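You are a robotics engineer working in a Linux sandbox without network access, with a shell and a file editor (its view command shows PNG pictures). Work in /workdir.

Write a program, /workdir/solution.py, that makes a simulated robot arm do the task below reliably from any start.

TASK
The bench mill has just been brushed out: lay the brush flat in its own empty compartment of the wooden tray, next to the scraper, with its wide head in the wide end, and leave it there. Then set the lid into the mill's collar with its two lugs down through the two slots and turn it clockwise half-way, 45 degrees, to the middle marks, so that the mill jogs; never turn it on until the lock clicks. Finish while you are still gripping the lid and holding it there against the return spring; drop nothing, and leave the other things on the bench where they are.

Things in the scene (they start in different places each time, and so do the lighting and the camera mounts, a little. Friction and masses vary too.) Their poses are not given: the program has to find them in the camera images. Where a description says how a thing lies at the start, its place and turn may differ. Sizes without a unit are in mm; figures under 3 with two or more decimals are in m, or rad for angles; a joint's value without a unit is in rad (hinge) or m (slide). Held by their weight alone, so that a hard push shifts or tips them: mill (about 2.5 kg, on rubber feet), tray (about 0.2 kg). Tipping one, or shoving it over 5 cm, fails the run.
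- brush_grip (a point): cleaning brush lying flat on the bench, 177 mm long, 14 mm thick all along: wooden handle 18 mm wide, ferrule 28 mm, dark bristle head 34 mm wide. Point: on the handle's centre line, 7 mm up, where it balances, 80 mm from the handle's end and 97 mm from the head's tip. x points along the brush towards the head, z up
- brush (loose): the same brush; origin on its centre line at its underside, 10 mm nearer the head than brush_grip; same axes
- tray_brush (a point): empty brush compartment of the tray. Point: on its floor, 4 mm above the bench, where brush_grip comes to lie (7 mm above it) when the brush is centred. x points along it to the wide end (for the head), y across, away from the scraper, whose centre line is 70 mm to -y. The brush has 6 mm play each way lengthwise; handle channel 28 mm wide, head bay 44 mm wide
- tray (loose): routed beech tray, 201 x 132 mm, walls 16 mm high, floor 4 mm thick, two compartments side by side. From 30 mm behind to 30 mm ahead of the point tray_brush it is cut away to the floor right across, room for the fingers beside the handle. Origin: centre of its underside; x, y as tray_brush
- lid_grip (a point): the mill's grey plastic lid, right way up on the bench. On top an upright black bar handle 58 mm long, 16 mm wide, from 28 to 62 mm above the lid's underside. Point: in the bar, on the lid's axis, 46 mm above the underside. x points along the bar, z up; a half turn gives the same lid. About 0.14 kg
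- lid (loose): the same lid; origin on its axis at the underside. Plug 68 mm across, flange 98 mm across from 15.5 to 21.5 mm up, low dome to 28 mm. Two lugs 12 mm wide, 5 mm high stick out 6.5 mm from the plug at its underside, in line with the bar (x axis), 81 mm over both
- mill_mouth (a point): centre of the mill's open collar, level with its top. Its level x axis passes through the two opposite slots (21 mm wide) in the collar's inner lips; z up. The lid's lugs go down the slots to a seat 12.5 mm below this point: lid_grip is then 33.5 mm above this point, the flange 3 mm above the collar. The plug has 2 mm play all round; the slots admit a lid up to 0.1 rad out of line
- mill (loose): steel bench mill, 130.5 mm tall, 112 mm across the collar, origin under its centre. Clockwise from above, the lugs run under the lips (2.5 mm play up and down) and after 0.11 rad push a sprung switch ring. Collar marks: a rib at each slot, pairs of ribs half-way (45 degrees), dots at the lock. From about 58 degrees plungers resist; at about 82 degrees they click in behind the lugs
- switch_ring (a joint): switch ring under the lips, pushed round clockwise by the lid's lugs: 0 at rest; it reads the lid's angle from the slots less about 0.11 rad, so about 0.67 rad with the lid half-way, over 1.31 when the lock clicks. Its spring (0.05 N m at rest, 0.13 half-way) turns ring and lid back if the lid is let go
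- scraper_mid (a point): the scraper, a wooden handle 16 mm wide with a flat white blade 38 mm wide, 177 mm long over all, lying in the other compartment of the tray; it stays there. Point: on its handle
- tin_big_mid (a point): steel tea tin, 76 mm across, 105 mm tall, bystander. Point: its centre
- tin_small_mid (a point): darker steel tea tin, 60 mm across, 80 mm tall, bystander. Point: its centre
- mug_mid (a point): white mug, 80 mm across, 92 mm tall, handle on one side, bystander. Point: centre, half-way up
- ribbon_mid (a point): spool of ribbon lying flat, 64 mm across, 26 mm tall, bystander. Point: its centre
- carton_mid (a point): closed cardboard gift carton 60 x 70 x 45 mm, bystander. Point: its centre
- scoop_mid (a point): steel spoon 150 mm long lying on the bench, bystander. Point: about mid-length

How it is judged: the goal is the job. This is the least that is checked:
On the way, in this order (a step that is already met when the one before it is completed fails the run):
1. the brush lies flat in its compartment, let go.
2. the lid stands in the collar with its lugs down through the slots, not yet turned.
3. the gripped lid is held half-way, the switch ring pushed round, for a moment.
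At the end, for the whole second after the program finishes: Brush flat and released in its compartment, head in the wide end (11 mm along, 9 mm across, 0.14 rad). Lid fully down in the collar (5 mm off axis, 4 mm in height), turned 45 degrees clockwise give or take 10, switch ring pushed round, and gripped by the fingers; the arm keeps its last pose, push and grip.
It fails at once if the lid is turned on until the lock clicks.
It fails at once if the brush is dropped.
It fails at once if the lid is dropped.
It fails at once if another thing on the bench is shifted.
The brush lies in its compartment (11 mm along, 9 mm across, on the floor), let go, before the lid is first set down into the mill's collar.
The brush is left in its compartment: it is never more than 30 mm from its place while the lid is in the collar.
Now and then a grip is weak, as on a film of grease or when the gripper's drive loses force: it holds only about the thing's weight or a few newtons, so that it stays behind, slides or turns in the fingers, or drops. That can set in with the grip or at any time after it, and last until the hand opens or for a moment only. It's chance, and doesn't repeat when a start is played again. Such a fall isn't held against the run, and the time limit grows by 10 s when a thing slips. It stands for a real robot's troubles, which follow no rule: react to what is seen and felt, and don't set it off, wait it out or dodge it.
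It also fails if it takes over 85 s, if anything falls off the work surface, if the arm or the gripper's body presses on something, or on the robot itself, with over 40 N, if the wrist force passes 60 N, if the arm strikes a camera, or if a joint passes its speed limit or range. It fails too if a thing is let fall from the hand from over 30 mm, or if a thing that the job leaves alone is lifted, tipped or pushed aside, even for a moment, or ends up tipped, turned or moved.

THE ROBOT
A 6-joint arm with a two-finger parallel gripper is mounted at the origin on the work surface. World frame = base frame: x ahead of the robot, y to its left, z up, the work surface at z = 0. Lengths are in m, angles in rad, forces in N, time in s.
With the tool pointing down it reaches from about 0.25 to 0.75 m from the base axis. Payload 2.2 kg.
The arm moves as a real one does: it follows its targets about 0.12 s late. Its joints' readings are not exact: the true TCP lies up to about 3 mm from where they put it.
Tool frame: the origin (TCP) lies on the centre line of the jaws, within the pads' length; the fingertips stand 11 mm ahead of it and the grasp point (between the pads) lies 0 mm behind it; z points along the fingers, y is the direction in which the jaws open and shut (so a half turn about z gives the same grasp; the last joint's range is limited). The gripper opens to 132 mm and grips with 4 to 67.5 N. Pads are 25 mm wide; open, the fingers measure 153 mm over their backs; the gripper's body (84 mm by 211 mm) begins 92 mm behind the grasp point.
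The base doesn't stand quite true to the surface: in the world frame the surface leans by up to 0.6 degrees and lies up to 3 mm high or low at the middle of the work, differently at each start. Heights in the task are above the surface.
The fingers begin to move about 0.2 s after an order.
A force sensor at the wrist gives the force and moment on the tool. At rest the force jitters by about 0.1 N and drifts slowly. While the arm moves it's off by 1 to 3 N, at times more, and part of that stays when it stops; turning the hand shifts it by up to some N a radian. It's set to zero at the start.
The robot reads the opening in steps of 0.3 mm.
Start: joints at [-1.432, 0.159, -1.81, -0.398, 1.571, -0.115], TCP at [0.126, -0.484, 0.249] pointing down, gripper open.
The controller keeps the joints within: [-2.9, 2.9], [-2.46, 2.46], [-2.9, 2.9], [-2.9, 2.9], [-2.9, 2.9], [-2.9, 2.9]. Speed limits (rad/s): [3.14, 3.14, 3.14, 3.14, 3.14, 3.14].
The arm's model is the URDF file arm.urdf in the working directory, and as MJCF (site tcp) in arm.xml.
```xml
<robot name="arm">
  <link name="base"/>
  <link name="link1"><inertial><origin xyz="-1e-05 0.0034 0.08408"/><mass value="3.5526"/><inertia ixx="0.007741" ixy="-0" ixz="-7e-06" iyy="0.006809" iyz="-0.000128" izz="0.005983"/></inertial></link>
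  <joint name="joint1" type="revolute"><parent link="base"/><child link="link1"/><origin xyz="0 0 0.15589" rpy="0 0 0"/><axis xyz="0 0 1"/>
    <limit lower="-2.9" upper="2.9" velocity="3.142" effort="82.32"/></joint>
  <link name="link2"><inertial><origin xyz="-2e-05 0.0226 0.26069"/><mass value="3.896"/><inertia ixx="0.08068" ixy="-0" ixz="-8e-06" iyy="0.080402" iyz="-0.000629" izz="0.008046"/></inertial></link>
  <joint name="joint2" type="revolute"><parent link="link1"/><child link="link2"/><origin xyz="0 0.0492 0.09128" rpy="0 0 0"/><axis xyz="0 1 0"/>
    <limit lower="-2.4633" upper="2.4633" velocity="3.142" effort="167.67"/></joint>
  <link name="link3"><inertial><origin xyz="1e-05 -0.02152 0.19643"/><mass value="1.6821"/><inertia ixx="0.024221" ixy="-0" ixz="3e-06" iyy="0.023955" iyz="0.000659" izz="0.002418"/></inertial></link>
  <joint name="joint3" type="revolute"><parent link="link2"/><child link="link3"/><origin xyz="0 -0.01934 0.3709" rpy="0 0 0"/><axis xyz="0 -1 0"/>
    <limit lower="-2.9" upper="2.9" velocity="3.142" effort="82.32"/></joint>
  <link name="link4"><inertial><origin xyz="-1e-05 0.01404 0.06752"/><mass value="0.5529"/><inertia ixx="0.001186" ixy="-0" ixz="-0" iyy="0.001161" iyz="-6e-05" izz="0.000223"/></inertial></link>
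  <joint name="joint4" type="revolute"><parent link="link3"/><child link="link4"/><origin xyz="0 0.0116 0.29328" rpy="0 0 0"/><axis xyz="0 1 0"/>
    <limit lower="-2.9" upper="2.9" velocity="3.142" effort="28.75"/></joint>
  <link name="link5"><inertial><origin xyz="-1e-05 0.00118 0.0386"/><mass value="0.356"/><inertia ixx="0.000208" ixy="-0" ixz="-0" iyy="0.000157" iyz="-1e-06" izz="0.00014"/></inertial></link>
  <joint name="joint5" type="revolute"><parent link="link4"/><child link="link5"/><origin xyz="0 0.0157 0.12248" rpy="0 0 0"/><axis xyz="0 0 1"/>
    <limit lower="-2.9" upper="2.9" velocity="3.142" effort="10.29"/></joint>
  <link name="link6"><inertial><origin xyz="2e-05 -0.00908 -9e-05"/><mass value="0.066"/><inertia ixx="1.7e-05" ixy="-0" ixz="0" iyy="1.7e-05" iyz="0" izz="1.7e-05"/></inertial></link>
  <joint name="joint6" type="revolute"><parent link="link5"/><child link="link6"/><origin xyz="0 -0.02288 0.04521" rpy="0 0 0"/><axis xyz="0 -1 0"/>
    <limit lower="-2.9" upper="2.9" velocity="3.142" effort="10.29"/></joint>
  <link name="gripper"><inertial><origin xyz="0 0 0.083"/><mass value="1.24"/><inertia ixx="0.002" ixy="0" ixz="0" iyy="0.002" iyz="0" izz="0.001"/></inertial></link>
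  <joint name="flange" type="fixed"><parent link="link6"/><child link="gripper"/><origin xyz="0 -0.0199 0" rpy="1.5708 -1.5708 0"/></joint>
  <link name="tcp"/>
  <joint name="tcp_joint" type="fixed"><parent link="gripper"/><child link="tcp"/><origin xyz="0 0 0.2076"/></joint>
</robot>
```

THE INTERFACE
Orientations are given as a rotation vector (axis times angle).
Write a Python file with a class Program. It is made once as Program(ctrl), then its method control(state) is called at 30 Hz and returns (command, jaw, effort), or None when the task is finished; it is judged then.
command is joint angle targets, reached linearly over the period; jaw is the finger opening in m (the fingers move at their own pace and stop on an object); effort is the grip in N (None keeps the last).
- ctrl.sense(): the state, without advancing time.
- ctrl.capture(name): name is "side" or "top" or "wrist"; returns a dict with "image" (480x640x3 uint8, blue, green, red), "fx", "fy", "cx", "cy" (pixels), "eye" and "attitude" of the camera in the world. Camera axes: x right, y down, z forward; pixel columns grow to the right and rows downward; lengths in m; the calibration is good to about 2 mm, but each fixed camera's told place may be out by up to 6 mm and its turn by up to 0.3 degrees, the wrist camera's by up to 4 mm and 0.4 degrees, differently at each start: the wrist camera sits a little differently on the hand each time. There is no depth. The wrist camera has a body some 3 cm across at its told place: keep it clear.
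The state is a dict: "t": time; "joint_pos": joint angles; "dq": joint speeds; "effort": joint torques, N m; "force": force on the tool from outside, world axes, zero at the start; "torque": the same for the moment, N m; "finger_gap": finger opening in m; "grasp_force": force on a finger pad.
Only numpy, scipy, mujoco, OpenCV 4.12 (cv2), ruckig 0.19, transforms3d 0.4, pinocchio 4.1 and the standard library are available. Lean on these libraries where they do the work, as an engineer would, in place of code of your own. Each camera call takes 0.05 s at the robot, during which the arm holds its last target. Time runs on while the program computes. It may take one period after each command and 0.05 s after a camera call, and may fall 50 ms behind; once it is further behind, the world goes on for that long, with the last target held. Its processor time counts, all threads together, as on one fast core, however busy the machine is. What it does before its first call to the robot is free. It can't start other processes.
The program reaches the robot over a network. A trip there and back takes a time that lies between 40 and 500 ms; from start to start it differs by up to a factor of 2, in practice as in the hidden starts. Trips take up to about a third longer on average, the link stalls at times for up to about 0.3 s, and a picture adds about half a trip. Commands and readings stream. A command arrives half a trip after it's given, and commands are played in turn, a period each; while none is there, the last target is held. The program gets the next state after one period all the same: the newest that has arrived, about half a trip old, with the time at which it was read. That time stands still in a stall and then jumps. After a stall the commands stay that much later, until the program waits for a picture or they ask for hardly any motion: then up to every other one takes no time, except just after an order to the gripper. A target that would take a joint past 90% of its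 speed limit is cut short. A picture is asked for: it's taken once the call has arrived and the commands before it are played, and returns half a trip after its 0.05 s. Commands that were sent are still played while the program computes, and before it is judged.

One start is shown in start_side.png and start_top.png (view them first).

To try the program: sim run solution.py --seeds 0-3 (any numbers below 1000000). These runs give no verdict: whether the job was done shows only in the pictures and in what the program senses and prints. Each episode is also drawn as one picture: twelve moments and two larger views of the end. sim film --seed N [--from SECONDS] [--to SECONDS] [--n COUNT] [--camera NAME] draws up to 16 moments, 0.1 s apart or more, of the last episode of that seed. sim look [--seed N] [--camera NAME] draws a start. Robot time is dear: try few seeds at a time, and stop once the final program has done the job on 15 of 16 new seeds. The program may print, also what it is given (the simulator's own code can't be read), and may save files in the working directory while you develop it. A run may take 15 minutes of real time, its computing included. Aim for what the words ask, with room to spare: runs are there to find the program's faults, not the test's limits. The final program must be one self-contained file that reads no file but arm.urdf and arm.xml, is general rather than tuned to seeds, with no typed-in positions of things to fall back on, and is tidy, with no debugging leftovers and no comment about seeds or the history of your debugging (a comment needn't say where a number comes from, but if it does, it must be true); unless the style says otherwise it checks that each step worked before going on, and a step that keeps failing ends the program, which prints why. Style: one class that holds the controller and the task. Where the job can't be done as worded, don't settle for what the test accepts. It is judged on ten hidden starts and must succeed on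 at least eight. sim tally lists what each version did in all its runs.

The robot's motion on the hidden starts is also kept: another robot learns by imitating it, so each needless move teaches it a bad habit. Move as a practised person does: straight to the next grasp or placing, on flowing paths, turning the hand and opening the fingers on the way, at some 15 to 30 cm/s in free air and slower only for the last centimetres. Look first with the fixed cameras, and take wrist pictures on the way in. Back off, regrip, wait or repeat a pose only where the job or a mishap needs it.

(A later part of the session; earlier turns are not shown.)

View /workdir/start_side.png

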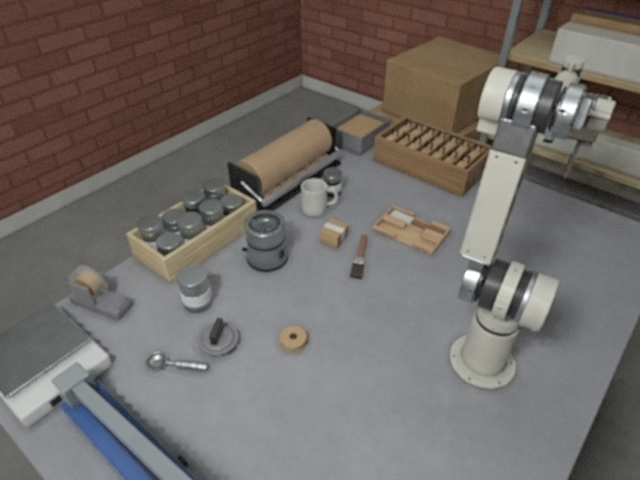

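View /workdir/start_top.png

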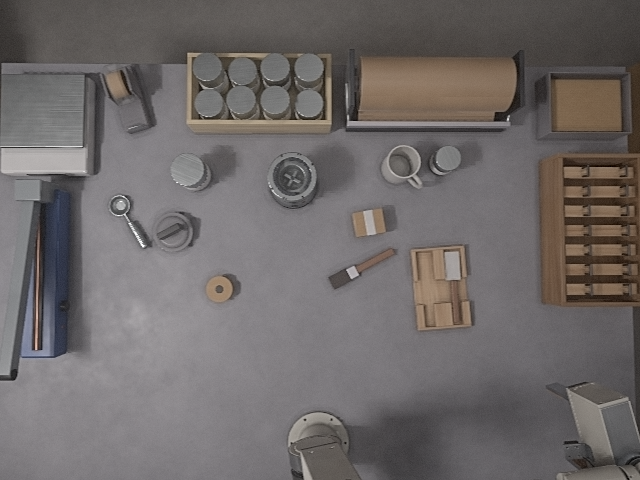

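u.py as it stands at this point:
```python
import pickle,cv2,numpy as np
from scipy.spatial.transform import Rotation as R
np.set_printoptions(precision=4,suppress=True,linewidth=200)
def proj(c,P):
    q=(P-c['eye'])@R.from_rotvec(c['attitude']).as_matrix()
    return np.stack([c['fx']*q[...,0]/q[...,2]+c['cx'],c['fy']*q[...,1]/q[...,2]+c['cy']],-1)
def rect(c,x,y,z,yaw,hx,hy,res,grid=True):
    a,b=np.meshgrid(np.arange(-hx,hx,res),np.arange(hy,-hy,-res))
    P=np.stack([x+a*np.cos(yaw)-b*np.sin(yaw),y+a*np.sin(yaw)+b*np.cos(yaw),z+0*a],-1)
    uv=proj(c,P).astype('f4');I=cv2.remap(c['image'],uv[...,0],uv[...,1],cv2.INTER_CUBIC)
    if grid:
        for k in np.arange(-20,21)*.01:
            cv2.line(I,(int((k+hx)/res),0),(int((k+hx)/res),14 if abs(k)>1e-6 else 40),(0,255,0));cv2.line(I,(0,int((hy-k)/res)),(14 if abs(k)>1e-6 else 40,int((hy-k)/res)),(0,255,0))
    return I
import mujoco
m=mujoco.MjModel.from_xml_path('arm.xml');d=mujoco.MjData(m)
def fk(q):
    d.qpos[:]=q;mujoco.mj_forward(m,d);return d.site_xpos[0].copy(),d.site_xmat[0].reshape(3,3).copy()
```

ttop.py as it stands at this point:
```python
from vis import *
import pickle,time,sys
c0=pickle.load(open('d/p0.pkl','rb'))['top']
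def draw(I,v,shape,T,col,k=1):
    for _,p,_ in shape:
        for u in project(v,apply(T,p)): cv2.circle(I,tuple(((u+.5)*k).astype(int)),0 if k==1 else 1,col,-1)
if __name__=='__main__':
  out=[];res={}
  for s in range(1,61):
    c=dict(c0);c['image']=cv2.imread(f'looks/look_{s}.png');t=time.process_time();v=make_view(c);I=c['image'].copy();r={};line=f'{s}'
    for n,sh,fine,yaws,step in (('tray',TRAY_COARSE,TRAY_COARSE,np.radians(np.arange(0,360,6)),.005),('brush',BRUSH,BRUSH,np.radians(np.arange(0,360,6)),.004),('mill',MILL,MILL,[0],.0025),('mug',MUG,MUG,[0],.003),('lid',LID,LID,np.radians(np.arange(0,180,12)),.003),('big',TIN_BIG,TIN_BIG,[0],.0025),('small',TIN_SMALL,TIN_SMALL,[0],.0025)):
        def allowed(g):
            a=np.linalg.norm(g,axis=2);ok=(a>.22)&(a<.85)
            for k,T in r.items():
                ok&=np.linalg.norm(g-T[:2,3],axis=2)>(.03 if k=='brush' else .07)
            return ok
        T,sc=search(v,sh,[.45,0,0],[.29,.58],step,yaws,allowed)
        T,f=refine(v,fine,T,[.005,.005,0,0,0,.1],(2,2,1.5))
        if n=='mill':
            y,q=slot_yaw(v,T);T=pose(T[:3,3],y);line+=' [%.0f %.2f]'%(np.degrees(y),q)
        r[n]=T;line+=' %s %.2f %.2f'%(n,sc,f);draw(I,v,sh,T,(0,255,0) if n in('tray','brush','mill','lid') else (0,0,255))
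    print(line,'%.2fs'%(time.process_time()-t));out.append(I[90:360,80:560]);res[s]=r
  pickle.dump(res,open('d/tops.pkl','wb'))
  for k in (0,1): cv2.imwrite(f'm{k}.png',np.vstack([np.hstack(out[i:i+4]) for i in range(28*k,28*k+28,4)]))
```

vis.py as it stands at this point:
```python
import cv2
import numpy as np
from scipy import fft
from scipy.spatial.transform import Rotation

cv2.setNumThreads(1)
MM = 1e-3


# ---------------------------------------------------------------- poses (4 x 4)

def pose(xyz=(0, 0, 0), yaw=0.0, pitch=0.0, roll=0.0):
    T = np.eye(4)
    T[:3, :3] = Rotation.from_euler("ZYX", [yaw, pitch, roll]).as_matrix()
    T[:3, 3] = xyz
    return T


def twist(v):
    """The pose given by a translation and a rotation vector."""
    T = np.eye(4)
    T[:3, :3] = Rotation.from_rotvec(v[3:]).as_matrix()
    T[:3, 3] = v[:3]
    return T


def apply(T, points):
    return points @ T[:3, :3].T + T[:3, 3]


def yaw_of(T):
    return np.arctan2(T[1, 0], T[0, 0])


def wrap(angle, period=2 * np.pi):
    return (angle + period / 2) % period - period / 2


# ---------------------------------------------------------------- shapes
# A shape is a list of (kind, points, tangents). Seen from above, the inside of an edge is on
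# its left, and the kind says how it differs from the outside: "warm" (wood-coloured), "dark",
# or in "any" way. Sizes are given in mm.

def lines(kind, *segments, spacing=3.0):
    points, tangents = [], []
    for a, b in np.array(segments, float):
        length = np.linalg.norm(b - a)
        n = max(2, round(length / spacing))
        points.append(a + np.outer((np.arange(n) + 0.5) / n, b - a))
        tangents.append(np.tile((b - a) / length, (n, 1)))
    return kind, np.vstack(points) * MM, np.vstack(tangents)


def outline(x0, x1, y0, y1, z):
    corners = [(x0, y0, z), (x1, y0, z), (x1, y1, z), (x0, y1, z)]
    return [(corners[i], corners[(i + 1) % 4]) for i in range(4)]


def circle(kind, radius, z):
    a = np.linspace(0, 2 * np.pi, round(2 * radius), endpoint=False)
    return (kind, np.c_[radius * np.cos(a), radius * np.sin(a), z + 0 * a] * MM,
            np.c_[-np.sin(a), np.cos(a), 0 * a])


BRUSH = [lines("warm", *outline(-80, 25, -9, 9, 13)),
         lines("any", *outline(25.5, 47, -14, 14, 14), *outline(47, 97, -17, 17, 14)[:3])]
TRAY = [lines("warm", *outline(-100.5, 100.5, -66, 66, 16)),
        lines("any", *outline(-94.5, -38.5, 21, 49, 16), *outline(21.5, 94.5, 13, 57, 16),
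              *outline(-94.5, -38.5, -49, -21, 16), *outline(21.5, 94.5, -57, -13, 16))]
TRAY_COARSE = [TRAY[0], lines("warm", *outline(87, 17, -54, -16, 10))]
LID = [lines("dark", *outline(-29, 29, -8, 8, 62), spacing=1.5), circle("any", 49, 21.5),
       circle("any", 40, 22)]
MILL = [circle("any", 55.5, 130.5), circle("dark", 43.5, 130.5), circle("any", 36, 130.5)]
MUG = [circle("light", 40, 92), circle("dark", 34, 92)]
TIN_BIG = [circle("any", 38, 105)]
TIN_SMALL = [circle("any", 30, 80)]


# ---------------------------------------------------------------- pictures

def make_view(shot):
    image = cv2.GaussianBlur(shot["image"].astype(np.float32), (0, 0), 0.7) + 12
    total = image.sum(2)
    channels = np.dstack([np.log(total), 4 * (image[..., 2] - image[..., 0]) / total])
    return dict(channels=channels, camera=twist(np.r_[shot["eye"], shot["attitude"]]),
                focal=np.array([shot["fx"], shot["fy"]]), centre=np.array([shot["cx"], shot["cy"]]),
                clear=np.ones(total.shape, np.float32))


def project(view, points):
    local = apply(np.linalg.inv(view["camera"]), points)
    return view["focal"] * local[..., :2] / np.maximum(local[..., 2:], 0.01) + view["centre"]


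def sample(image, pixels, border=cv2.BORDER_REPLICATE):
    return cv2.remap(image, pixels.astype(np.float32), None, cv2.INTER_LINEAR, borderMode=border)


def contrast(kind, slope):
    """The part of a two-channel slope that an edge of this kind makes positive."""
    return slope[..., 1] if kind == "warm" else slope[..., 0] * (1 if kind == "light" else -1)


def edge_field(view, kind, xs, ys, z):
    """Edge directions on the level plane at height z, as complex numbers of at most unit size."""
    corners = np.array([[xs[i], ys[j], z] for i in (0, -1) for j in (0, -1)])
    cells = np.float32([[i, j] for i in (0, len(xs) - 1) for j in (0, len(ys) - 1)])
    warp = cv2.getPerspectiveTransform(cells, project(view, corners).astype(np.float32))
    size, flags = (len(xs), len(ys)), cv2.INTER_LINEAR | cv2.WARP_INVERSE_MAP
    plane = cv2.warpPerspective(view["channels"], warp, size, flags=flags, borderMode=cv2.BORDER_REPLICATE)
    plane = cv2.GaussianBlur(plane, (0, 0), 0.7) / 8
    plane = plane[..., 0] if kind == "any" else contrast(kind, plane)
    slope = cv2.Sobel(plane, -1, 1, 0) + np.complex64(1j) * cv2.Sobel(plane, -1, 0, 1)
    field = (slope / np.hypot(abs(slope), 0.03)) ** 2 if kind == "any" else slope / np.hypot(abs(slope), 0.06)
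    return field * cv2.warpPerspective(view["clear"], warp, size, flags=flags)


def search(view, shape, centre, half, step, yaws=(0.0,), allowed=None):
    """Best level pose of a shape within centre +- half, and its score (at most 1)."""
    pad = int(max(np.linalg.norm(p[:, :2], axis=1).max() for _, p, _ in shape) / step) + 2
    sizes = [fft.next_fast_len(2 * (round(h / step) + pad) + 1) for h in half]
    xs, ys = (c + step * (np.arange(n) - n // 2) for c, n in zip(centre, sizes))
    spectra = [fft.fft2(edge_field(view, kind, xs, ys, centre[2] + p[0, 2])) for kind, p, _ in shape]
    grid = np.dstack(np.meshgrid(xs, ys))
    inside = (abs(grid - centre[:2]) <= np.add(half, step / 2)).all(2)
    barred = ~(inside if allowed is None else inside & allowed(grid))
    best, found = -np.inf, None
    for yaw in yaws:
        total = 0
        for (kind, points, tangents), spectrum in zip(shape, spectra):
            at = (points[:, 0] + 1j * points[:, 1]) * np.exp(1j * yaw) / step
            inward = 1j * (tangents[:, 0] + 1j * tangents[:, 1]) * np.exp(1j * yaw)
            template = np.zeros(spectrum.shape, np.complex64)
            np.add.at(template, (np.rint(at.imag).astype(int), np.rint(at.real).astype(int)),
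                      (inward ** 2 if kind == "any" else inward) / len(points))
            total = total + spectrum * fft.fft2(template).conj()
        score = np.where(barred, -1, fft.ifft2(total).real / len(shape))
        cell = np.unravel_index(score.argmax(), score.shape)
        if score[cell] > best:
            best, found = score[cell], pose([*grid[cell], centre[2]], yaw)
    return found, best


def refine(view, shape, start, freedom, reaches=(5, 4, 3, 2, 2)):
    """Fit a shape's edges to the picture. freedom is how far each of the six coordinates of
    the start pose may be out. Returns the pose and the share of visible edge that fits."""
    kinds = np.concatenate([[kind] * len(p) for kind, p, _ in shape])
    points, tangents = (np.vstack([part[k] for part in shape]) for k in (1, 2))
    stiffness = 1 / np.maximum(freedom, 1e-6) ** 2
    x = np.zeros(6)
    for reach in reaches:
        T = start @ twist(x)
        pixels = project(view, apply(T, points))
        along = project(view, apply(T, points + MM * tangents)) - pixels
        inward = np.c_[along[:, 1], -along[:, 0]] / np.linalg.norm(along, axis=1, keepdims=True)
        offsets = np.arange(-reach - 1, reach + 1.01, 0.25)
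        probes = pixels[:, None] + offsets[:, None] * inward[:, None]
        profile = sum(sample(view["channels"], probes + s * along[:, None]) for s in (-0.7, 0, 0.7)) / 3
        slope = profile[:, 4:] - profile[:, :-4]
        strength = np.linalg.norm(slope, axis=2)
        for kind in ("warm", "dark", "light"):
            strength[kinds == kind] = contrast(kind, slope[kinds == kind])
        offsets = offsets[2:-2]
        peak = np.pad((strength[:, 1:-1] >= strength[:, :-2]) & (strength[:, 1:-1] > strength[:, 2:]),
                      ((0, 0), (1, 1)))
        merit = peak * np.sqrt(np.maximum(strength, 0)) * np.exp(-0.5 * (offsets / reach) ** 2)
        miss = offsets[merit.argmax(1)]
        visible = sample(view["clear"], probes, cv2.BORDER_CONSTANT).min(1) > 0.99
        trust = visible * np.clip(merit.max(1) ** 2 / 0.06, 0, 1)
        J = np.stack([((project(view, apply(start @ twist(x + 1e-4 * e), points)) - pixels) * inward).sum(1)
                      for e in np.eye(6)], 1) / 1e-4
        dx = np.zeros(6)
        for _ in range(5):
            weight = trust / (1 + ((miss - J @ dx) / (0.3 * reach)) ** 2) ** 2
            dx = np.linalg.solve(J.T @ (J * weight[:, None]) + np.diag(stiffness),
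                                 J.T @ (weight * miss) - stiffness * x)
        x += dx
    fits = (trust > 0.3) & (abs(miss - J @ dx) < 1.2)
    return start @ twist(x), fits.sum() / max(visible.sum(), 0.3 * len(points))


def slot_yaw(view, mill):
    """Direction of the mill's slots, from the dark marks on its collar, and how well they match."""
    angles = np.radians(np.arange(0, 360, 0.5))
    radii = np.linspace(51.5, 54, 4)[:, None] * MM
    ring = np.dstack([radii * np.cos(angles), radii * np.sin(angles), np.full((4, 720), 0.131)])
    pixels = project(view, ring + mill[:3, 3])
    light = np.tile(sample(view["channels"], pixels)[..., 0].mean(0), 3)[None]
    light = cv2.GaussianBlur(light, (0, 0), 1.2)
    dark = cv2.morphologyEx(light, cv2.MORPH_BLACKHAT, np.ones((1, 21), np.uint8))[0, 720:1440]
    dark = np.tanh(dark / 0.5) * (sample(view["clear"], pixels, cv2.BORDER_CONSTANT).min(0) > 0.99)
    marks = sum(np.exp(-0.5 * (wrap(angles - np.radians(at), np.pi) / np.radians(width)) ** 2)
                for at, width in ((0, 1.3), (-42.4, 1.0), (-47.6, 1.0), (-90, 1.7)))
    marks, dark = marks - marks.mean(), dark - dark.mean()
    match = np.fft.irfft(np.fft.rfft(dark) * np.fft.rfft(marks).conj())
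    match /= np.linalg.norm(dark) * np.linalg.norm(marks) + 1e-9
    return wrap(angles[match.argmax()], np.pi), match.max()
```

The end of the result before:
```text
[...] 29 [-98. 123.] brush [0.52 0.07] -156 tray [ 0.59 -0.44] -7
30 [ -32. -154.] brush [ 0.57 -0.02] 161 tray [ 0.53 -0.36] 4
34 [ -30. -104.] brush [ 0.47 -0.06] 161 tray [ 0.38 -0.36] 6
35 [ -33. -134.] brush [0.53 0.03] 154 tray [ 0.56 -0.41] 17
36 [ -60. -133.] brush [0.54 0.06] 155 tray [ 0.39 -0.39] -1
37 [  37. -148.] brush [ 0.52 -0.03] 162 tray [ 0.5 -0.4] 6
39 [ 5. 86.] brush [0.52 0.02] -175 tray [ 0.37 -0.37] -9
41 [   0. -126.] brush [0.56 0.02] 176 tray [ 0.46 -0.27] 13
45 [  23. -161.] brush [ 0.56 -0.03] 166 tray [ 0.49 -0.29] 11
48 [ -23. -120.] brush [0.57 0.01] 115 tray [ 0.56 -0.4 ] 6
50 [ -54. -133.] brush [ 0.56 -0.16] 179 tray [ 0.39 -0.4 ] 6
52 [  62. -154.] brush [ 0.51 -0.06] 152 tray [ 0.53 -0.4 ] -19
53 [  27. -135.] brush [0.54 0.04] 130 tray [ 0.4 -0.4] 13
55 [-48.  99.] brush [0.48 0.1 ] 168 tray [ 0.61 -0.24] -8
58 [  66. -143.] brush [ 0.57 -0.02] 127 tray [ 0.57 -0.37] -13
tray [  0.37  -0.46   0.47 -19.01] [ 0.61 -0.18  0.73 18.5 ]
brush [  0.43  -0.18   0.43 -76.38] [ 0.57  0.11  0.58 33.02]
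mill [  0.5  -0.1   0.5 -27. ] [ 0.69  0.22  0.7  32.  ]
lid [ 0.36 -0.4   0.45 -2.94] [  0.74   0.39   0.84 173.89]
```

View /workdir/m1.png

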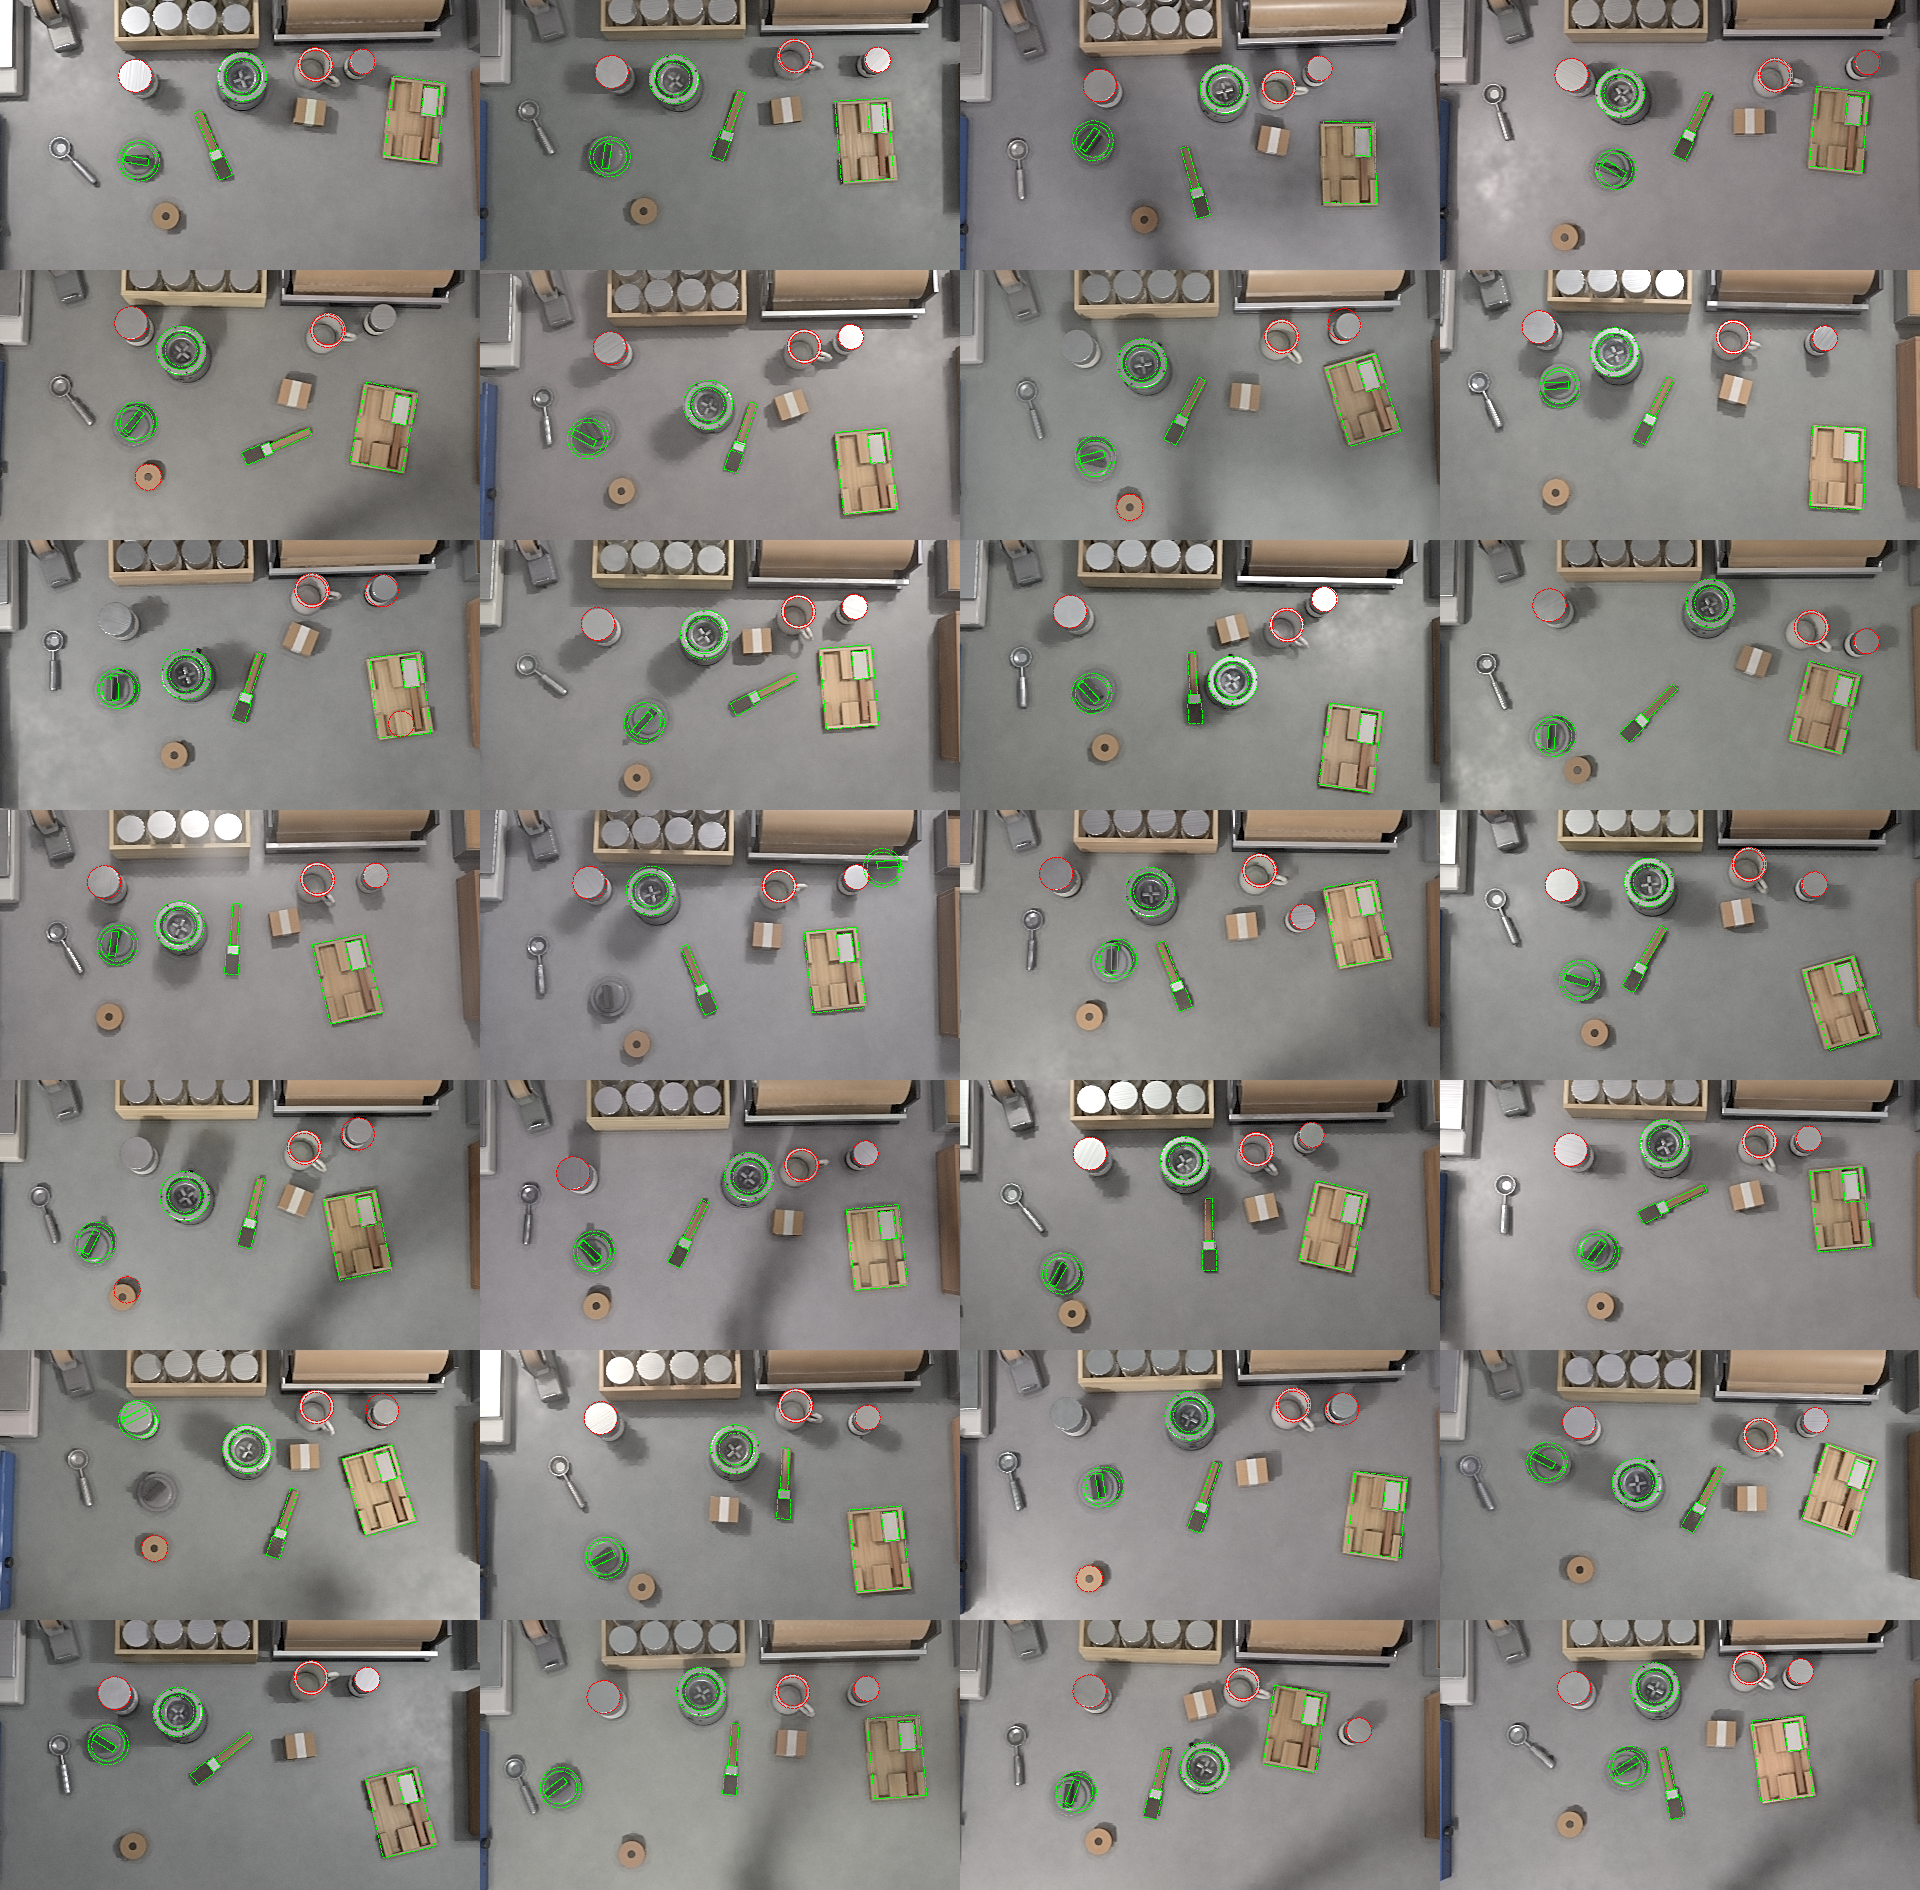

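```bash
cd /workdir; cp base.txt probe3.py; cat >> probe3.py <<'E'
    def touch(s,x,y,yaw):
        yield from s.go([x,y,.046],yaw,1.0)
        yield from s.wait(.7); f0=s.st['force'][2]; z=.046
        while s.st['force'][2]-f0<2 and z>.018:
            z-=.003/30; s.q=s.ik(np.array([x,y,z]),down(yaw),s.q); yield
        print('stop',z,s.fk(s.st['joint_pos'])[0],s.st['force'])
        yield from s.go([x,y,.06],yaw,.5)
    def task(s):
        s.jaw=.01
        yield from s.go([.45,.03,.2],0,2.)
        yield from s.go([.505,.025,.08],0,1.)
        yield from s.touch(.505,.025,0)
        yield from s.touch(.438,.06,0)
        yield from s.touch(.422,.06,0)
OUT='d/p3.pkl'
E
sim run probe3.py --seeds 1; python3 -c "
from u import *
r=pickle.load(open('d/tops.pkl','rb'));c=pickle.load(open('d/p0.pkl','rb'))['top'];out=[]
for s in list(range(1,61)):
    c['image']=cv2.imread(f'looks/look_{s}.png');p=r[s]['lid'][:2,3]
    if s==42: u=(128+80,188+90)
    elif s==49: u=(156+80,142+90)
    else: u=proj(c,np.r_[p,.03]).astype(int)
    I=cv2.resize(c['image'][u[1]-30:u[1]+30,u[0]-30:u[0]+30],None,fx=3,fy=3,interpolation=cv2.INTER_CUBIC);cv2.putText(I,str(s),(2,14),0,.5,(0,255,0));out.append(I)
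cv2.imwrite('m.png',np.vstack([np.hstack(out[i:i+10]) for i in range(0,60,10)]))"
```

View /workdir/m.png

```text
seed 1: ran (35.58 s)
  peaks (forces smoothed over 0.04 s; joint_speed as a share of its limit): {'wrist_N': 11.9, 'joint_speed': 0.49}
  printed:
    stop 0.02449999999999962 [0.5052 0.025  0.0258] [0.095  1.6716 2.3659]
    stop 0.022099999999999634 [0.4382 0.06   0.0234] [-0.5611  1.7078  2.2453]
    stop 0.01799999999999966 [0.422  0.0598 0.0192] [0.3382 1.7139 0.0112]
seed 1 drawn, picture: /workdir/pics/film_4_1.png
1 run
```

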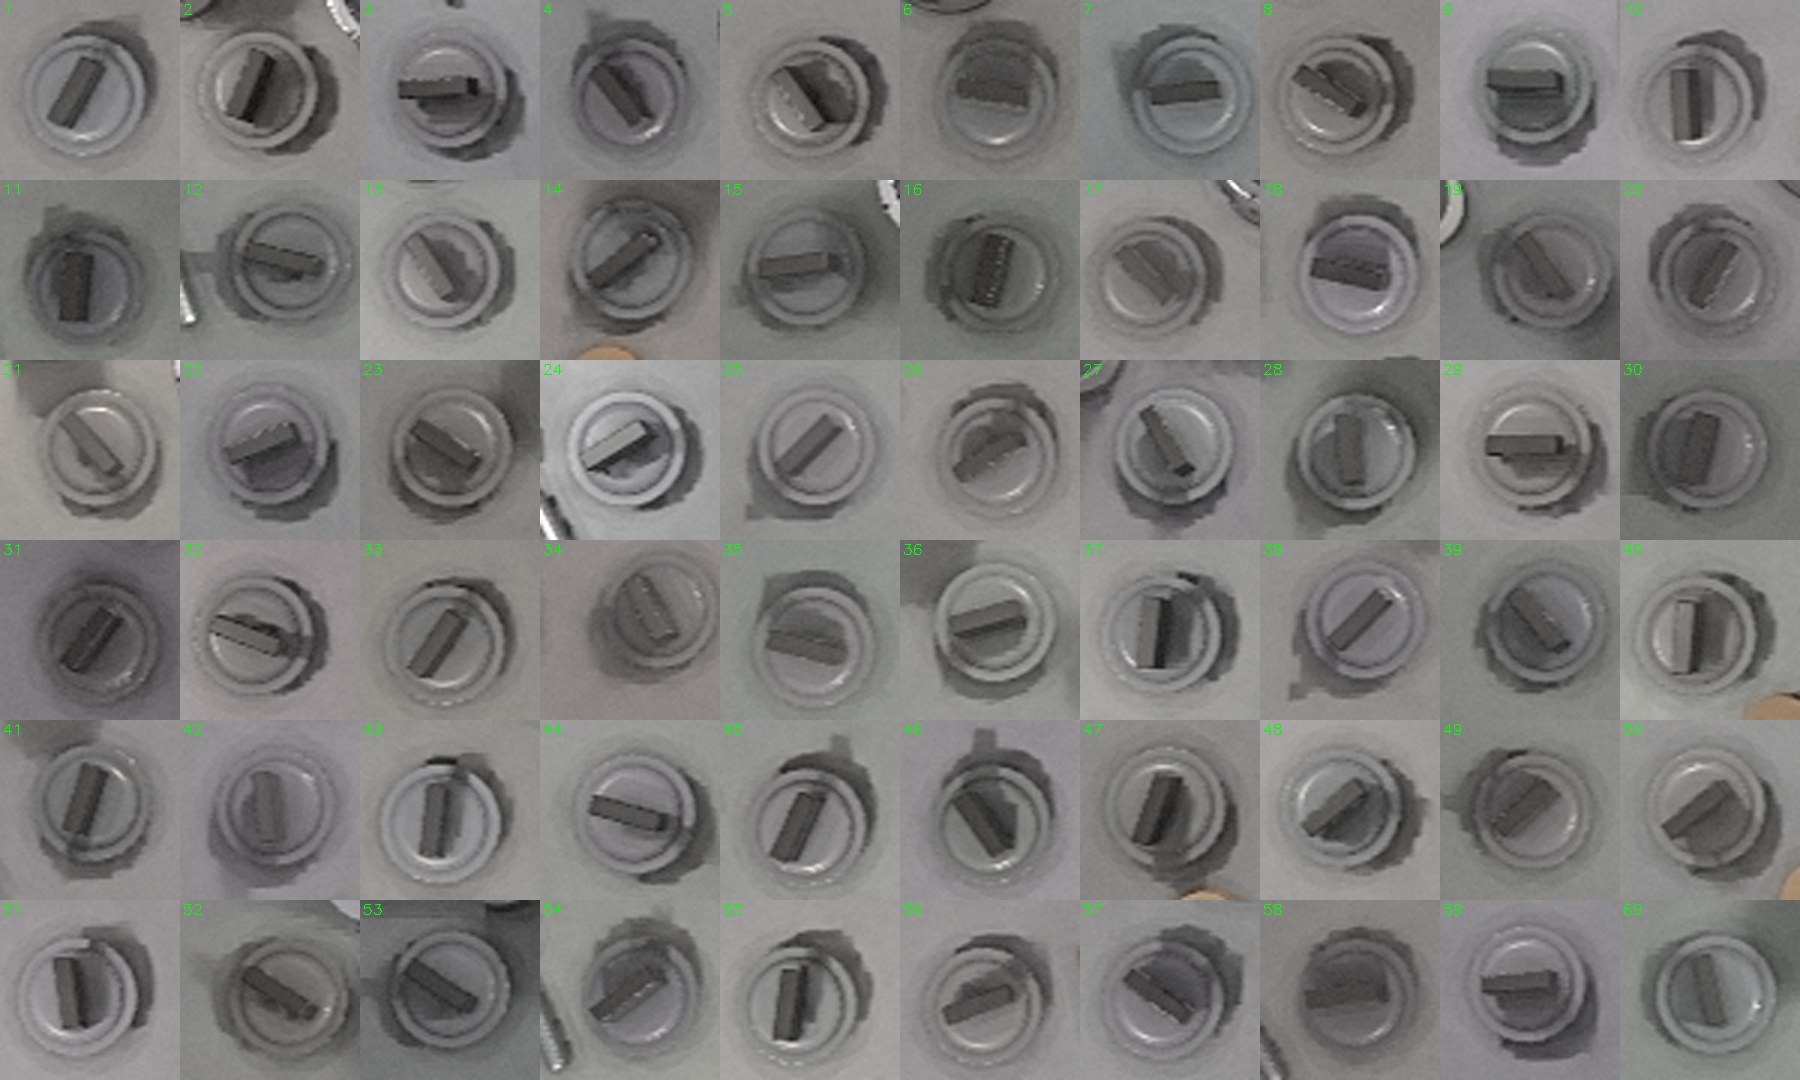

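```bash
cd /workdir; cat > tlid.py <<'E'
from vis import *
import vis,pickle
r=pickle.load(open('d/tops.pkl','rb'));c=pickle.load(open('d/p0.pkl','rb'))['top']
def bp(u,v,z):
    d=Rotation.from_rotvec(c['attitude']).apply([(u-c['cx'])/c['fx'],(v-c['cy'])/c['fy'],1]);return c['eye']+d*(z-c['eye'][2])/d[2]
r[42]['lid'][:3,3]=bp(208,278,.02);r[49]['lid'][:3,3]=bp(236,232,.02)
bar=lambda k:lines(k,*outline(-29,29,-8,8,62),spacing=1.5)
V={'a':[bar('any'),circle('any',49,21.5),circle('dark',40,22)],
'b':[bar('any'),circle('any',49,21.5),circle('dark',41,22),circle('light',36,24)],
'c':[bar('any'),bar('dark'),circle('any',49,21.5),circle('dark',41,22),circle('light',37,24)],
'd':[circle('any',49,21.5),circle('dark',41,22),circle('light',37,24)],
'e':[bar('any'),circle('light',49,21.5),circle('dark',41,22),circle('light',37,24)],}
M={k:[] for k in V}
for s in range(1,61):
    c['image']=cv2.imread(f'looks/look_{s}.png');v=make_view(c);p=r[s]['lid'][:2,3]
    def al(g):
        a=np.linalg.norm(g,axis=2);ok=(a>.22)&(a<.8)&(np.linalg.norm(g-p,axis=2)>.04)
        for k in('mill','mug'): ok&=np.linalg.norm(g-r[s][k][:2,3],axis=2)>.08
        return ok
    for k,sh in V.items():
        ys=np.radians(np.arange(0,180,15)) if k!='d' else [0]
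        M[k].append((search(v,sh,[*p,0],[.025,.025],.0025,ys)[1],search(v,sh,[.45,0,0],[.29,.58],.0025,ys,al)[1]))
for k,m in M.items():
    m=np.array(m);d=m[:,0]-m[:,1];print(k,m.min(0).round(2),m.max(0).round(2),np.sort(d)[:6].round(2),np.argsort(d)[:6]+1)
E
python3 tlid.py
```

```text
a [0.34 0.28] [0.62 0.4 ] [-0.04 -0.02 -0.01 -0.   -0.    0.02] [42 15 19  7 31 49]
b [0.26 0.26] [0.53 0.41] [-0.09 -0.08 -0.08 -0.08 -0.07 -0.07] [34 16 15  6 49 28]
c [0.24 0.23] [0.49 0.38] [-0.11 -0.08 -0.07 -0.04 -0.04 -0.04] [30 34 16 19 11 49]
d [0.2  0.21] [0.41 0.36] [-0.08 -0.07 -0.04 -0.04 -0.04 -0.04] [49 39 19 34 28  6]
e [0.13 0.16] [0.48 0.28] [-0.09 -0.07 -0.03 -0.02 -0.02 -0.01] [34 11 58 49  6 20]
```

```bash
cd /workdir; cat >> vis.py <<'E'


def plain_grey(view, grid, z, size):
    """Where the picture holds next to nothing bright or coloured within a square of this size."""
    light, warmth = np.moveaxis(sample(view["channels"], project(view, np.insert(grid, 2, z, axis=2))), 2, 0)
    step = grid[0, 1, 0] - grid[0, 0, 0]
    bench = cv2.medianBlur(np.uint8(np.exp(light) / 3.2), 2 * round(0.12 / step) + 1) * 3.2
    odd = (light > np.log(bench + 1) + 0.25) | (abs(warmth - np.median(warmth)) > 0.15)
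    return cv2.blur(odd.astype(np.float32), (round(size / step),) * 2) < 0.06
E
python3 - <<'E'
s=open('/workdir/tlid.py').read()
s=s.replace("        return ok","        return ok&plain_grey(v,g,.02,.09)").replace("[.025,.025],.0025,ys)","[.2,.2],.0025,ys,lambda g:(np.linalg.norm(g-p,axis=2)<.025)&plain_grey(v,g,.02,.09))")
s=s.replace("'d':[circle('any',49,21.5),circle('dark',41,22),circle('light',37,24)],","'f':[bar('dark'),circle('any',49,21.5),circle('any',40,22)],")
open('/workdir/tlid.py','w').write(s)
E
python3 tlid.py; sed -i 's/abs(slope), 0.03)/abs(slope), 0.015)/; s/abs(slope), 0.06)/abs(slope), 0.03)/' vis.py; python3 tlid.py
```

```text
a [0.34 0.21] [0.62 0.36] [0.01 0.05 0.05 0.07 0.08 0.09] [19 34 30 39 49 29]
b [0.22 0.15] [0.53 0.29] [-0.01  0.03  0.04  0.06  0.08  0.08] [49 34  6 19 28 16]
c [0.21 0.18] [0.49 0.34] [-0.03 -0.    0.01  0.01  0.02  0.03] [34 42 49 30 15  8]
f [0.35 0.25] [0.63 0.4 ] [0.01 0.04 0.06 0.06 0.09 0.1 ] [34 19 31 39 11 14]
e [0.07 0.14] [0.48 0.22] [-0.09 -0.07 -0.    0.01  0.01  0.03] [34 11 58 54 42 20]
a [0.46 0.27] [0.72 0.47] [0.02 0.08 0.1  0.1  0.11 0.11] [34 19 47 29 50 30]
b [0.29 0.19] [0.65 0.34] [0.01 0.05 0.1  0.13 0.13 0.13] [34 49  6 28 57 19]
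c [0.28 0.23] [0.58 0.37] [0.   0.04 0.05 0.06 0.06 0.07] [34 30 42 49 15 28]
f [0.48 0.32] [0.72 0.48] [-0.    0.11  0.12  0.14  0.15  0.18] [34 39 19 14 31 50]
e [0.1  0.16] [0.59 0.26] [-0.1  -0.02 -0.    0.02  0.03  0.04] [34 11 42 58 54 13]
```

```bash
cd /workdir; sed -i 's/^LID = .*/LID = [lines("dark", *outline(-29, 29, -8, 8, 62), spacing=1.5), circle("any", 49, 21.5),/' vis.py; cat >> vis.py <<'E'


def pads(gap):
    """The outline of the finger pads in the tool frame, as the wrist camera sees it."""
    y, segments = gap / MM / 2, []
    for side in (-1, 1):
        corners = [(11.5, side * (y + 3.5), -48), (11.5, side * (y + 3.5), 11), (11.5, side * y, 11),
                   (-11.5, side * y, 11), (-11.5, side * y, -49), (-11.5, side * (y + 3.5), -49)][::side]
        segments += zip(corners, corners[1:])
    return [lines("warm", *segments, spacing=1.0)]
E
cat > tcal.py <<'E'
from vis import *
from ttop import draw
from u import fk,pickle
np.set_printoptions(precision=2,suppress=True)
D0=pickle.load(open('d/p0.pkl','rb'));D=pickle.load(open('d/p2.pkl','rb'));D1=pickle.load(open('d/p1.pkl','rb'))
D0['wrist']['st']=D0['st'];out=[]
MOUNT=twist(np.array([.0849,.0038,-.1877,-.2112,-.211,1.5605]))
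for c in (D0['wrist'],D1['brush16'],D1['lid18'],D['w1']):
    v=make_view(c);v['camera']=MOUNT;g=c['st']['finger_gap']
    T,f=refine(v,pads(g),np.eye(4),[.003,.003,.003,.004,.004,.004],(16,12,8,5,3,2,2))
    print(g,T[:3,3]*1000,np.degrees(Rotation.from_matrix(T[:3,:3]).as_rotvec()),f)
    I=cv2.resize(c['image'],None,fx=3,fy=3,interpolation=cv2.INTER_CUBIC);draw(I,v,pads(g),T,(0,255,0),3);out.append(I[840:1330])
cv2.imwrite('m.png',np.vstack(out))
E
python3 tcal.py
```

View /workdir/m.png

```text
0.132354 [-2.5  -3.14 -2.81] [ 0.37  0.13 -0.34] 0.6066666666666667
0.044891999999999994 [-2.6  -3.89 -1.49] [0.01 0.05 0.19] 0.62
0.044891999999999994 [-1.37 -3.54 -1.26] [ 0.15 -0.06  0.1 ] 0.5333333333333333
0.01806 [-6.26 -0.37  5.04] [ 0.22 -0.08 -0.03] 0.62
```

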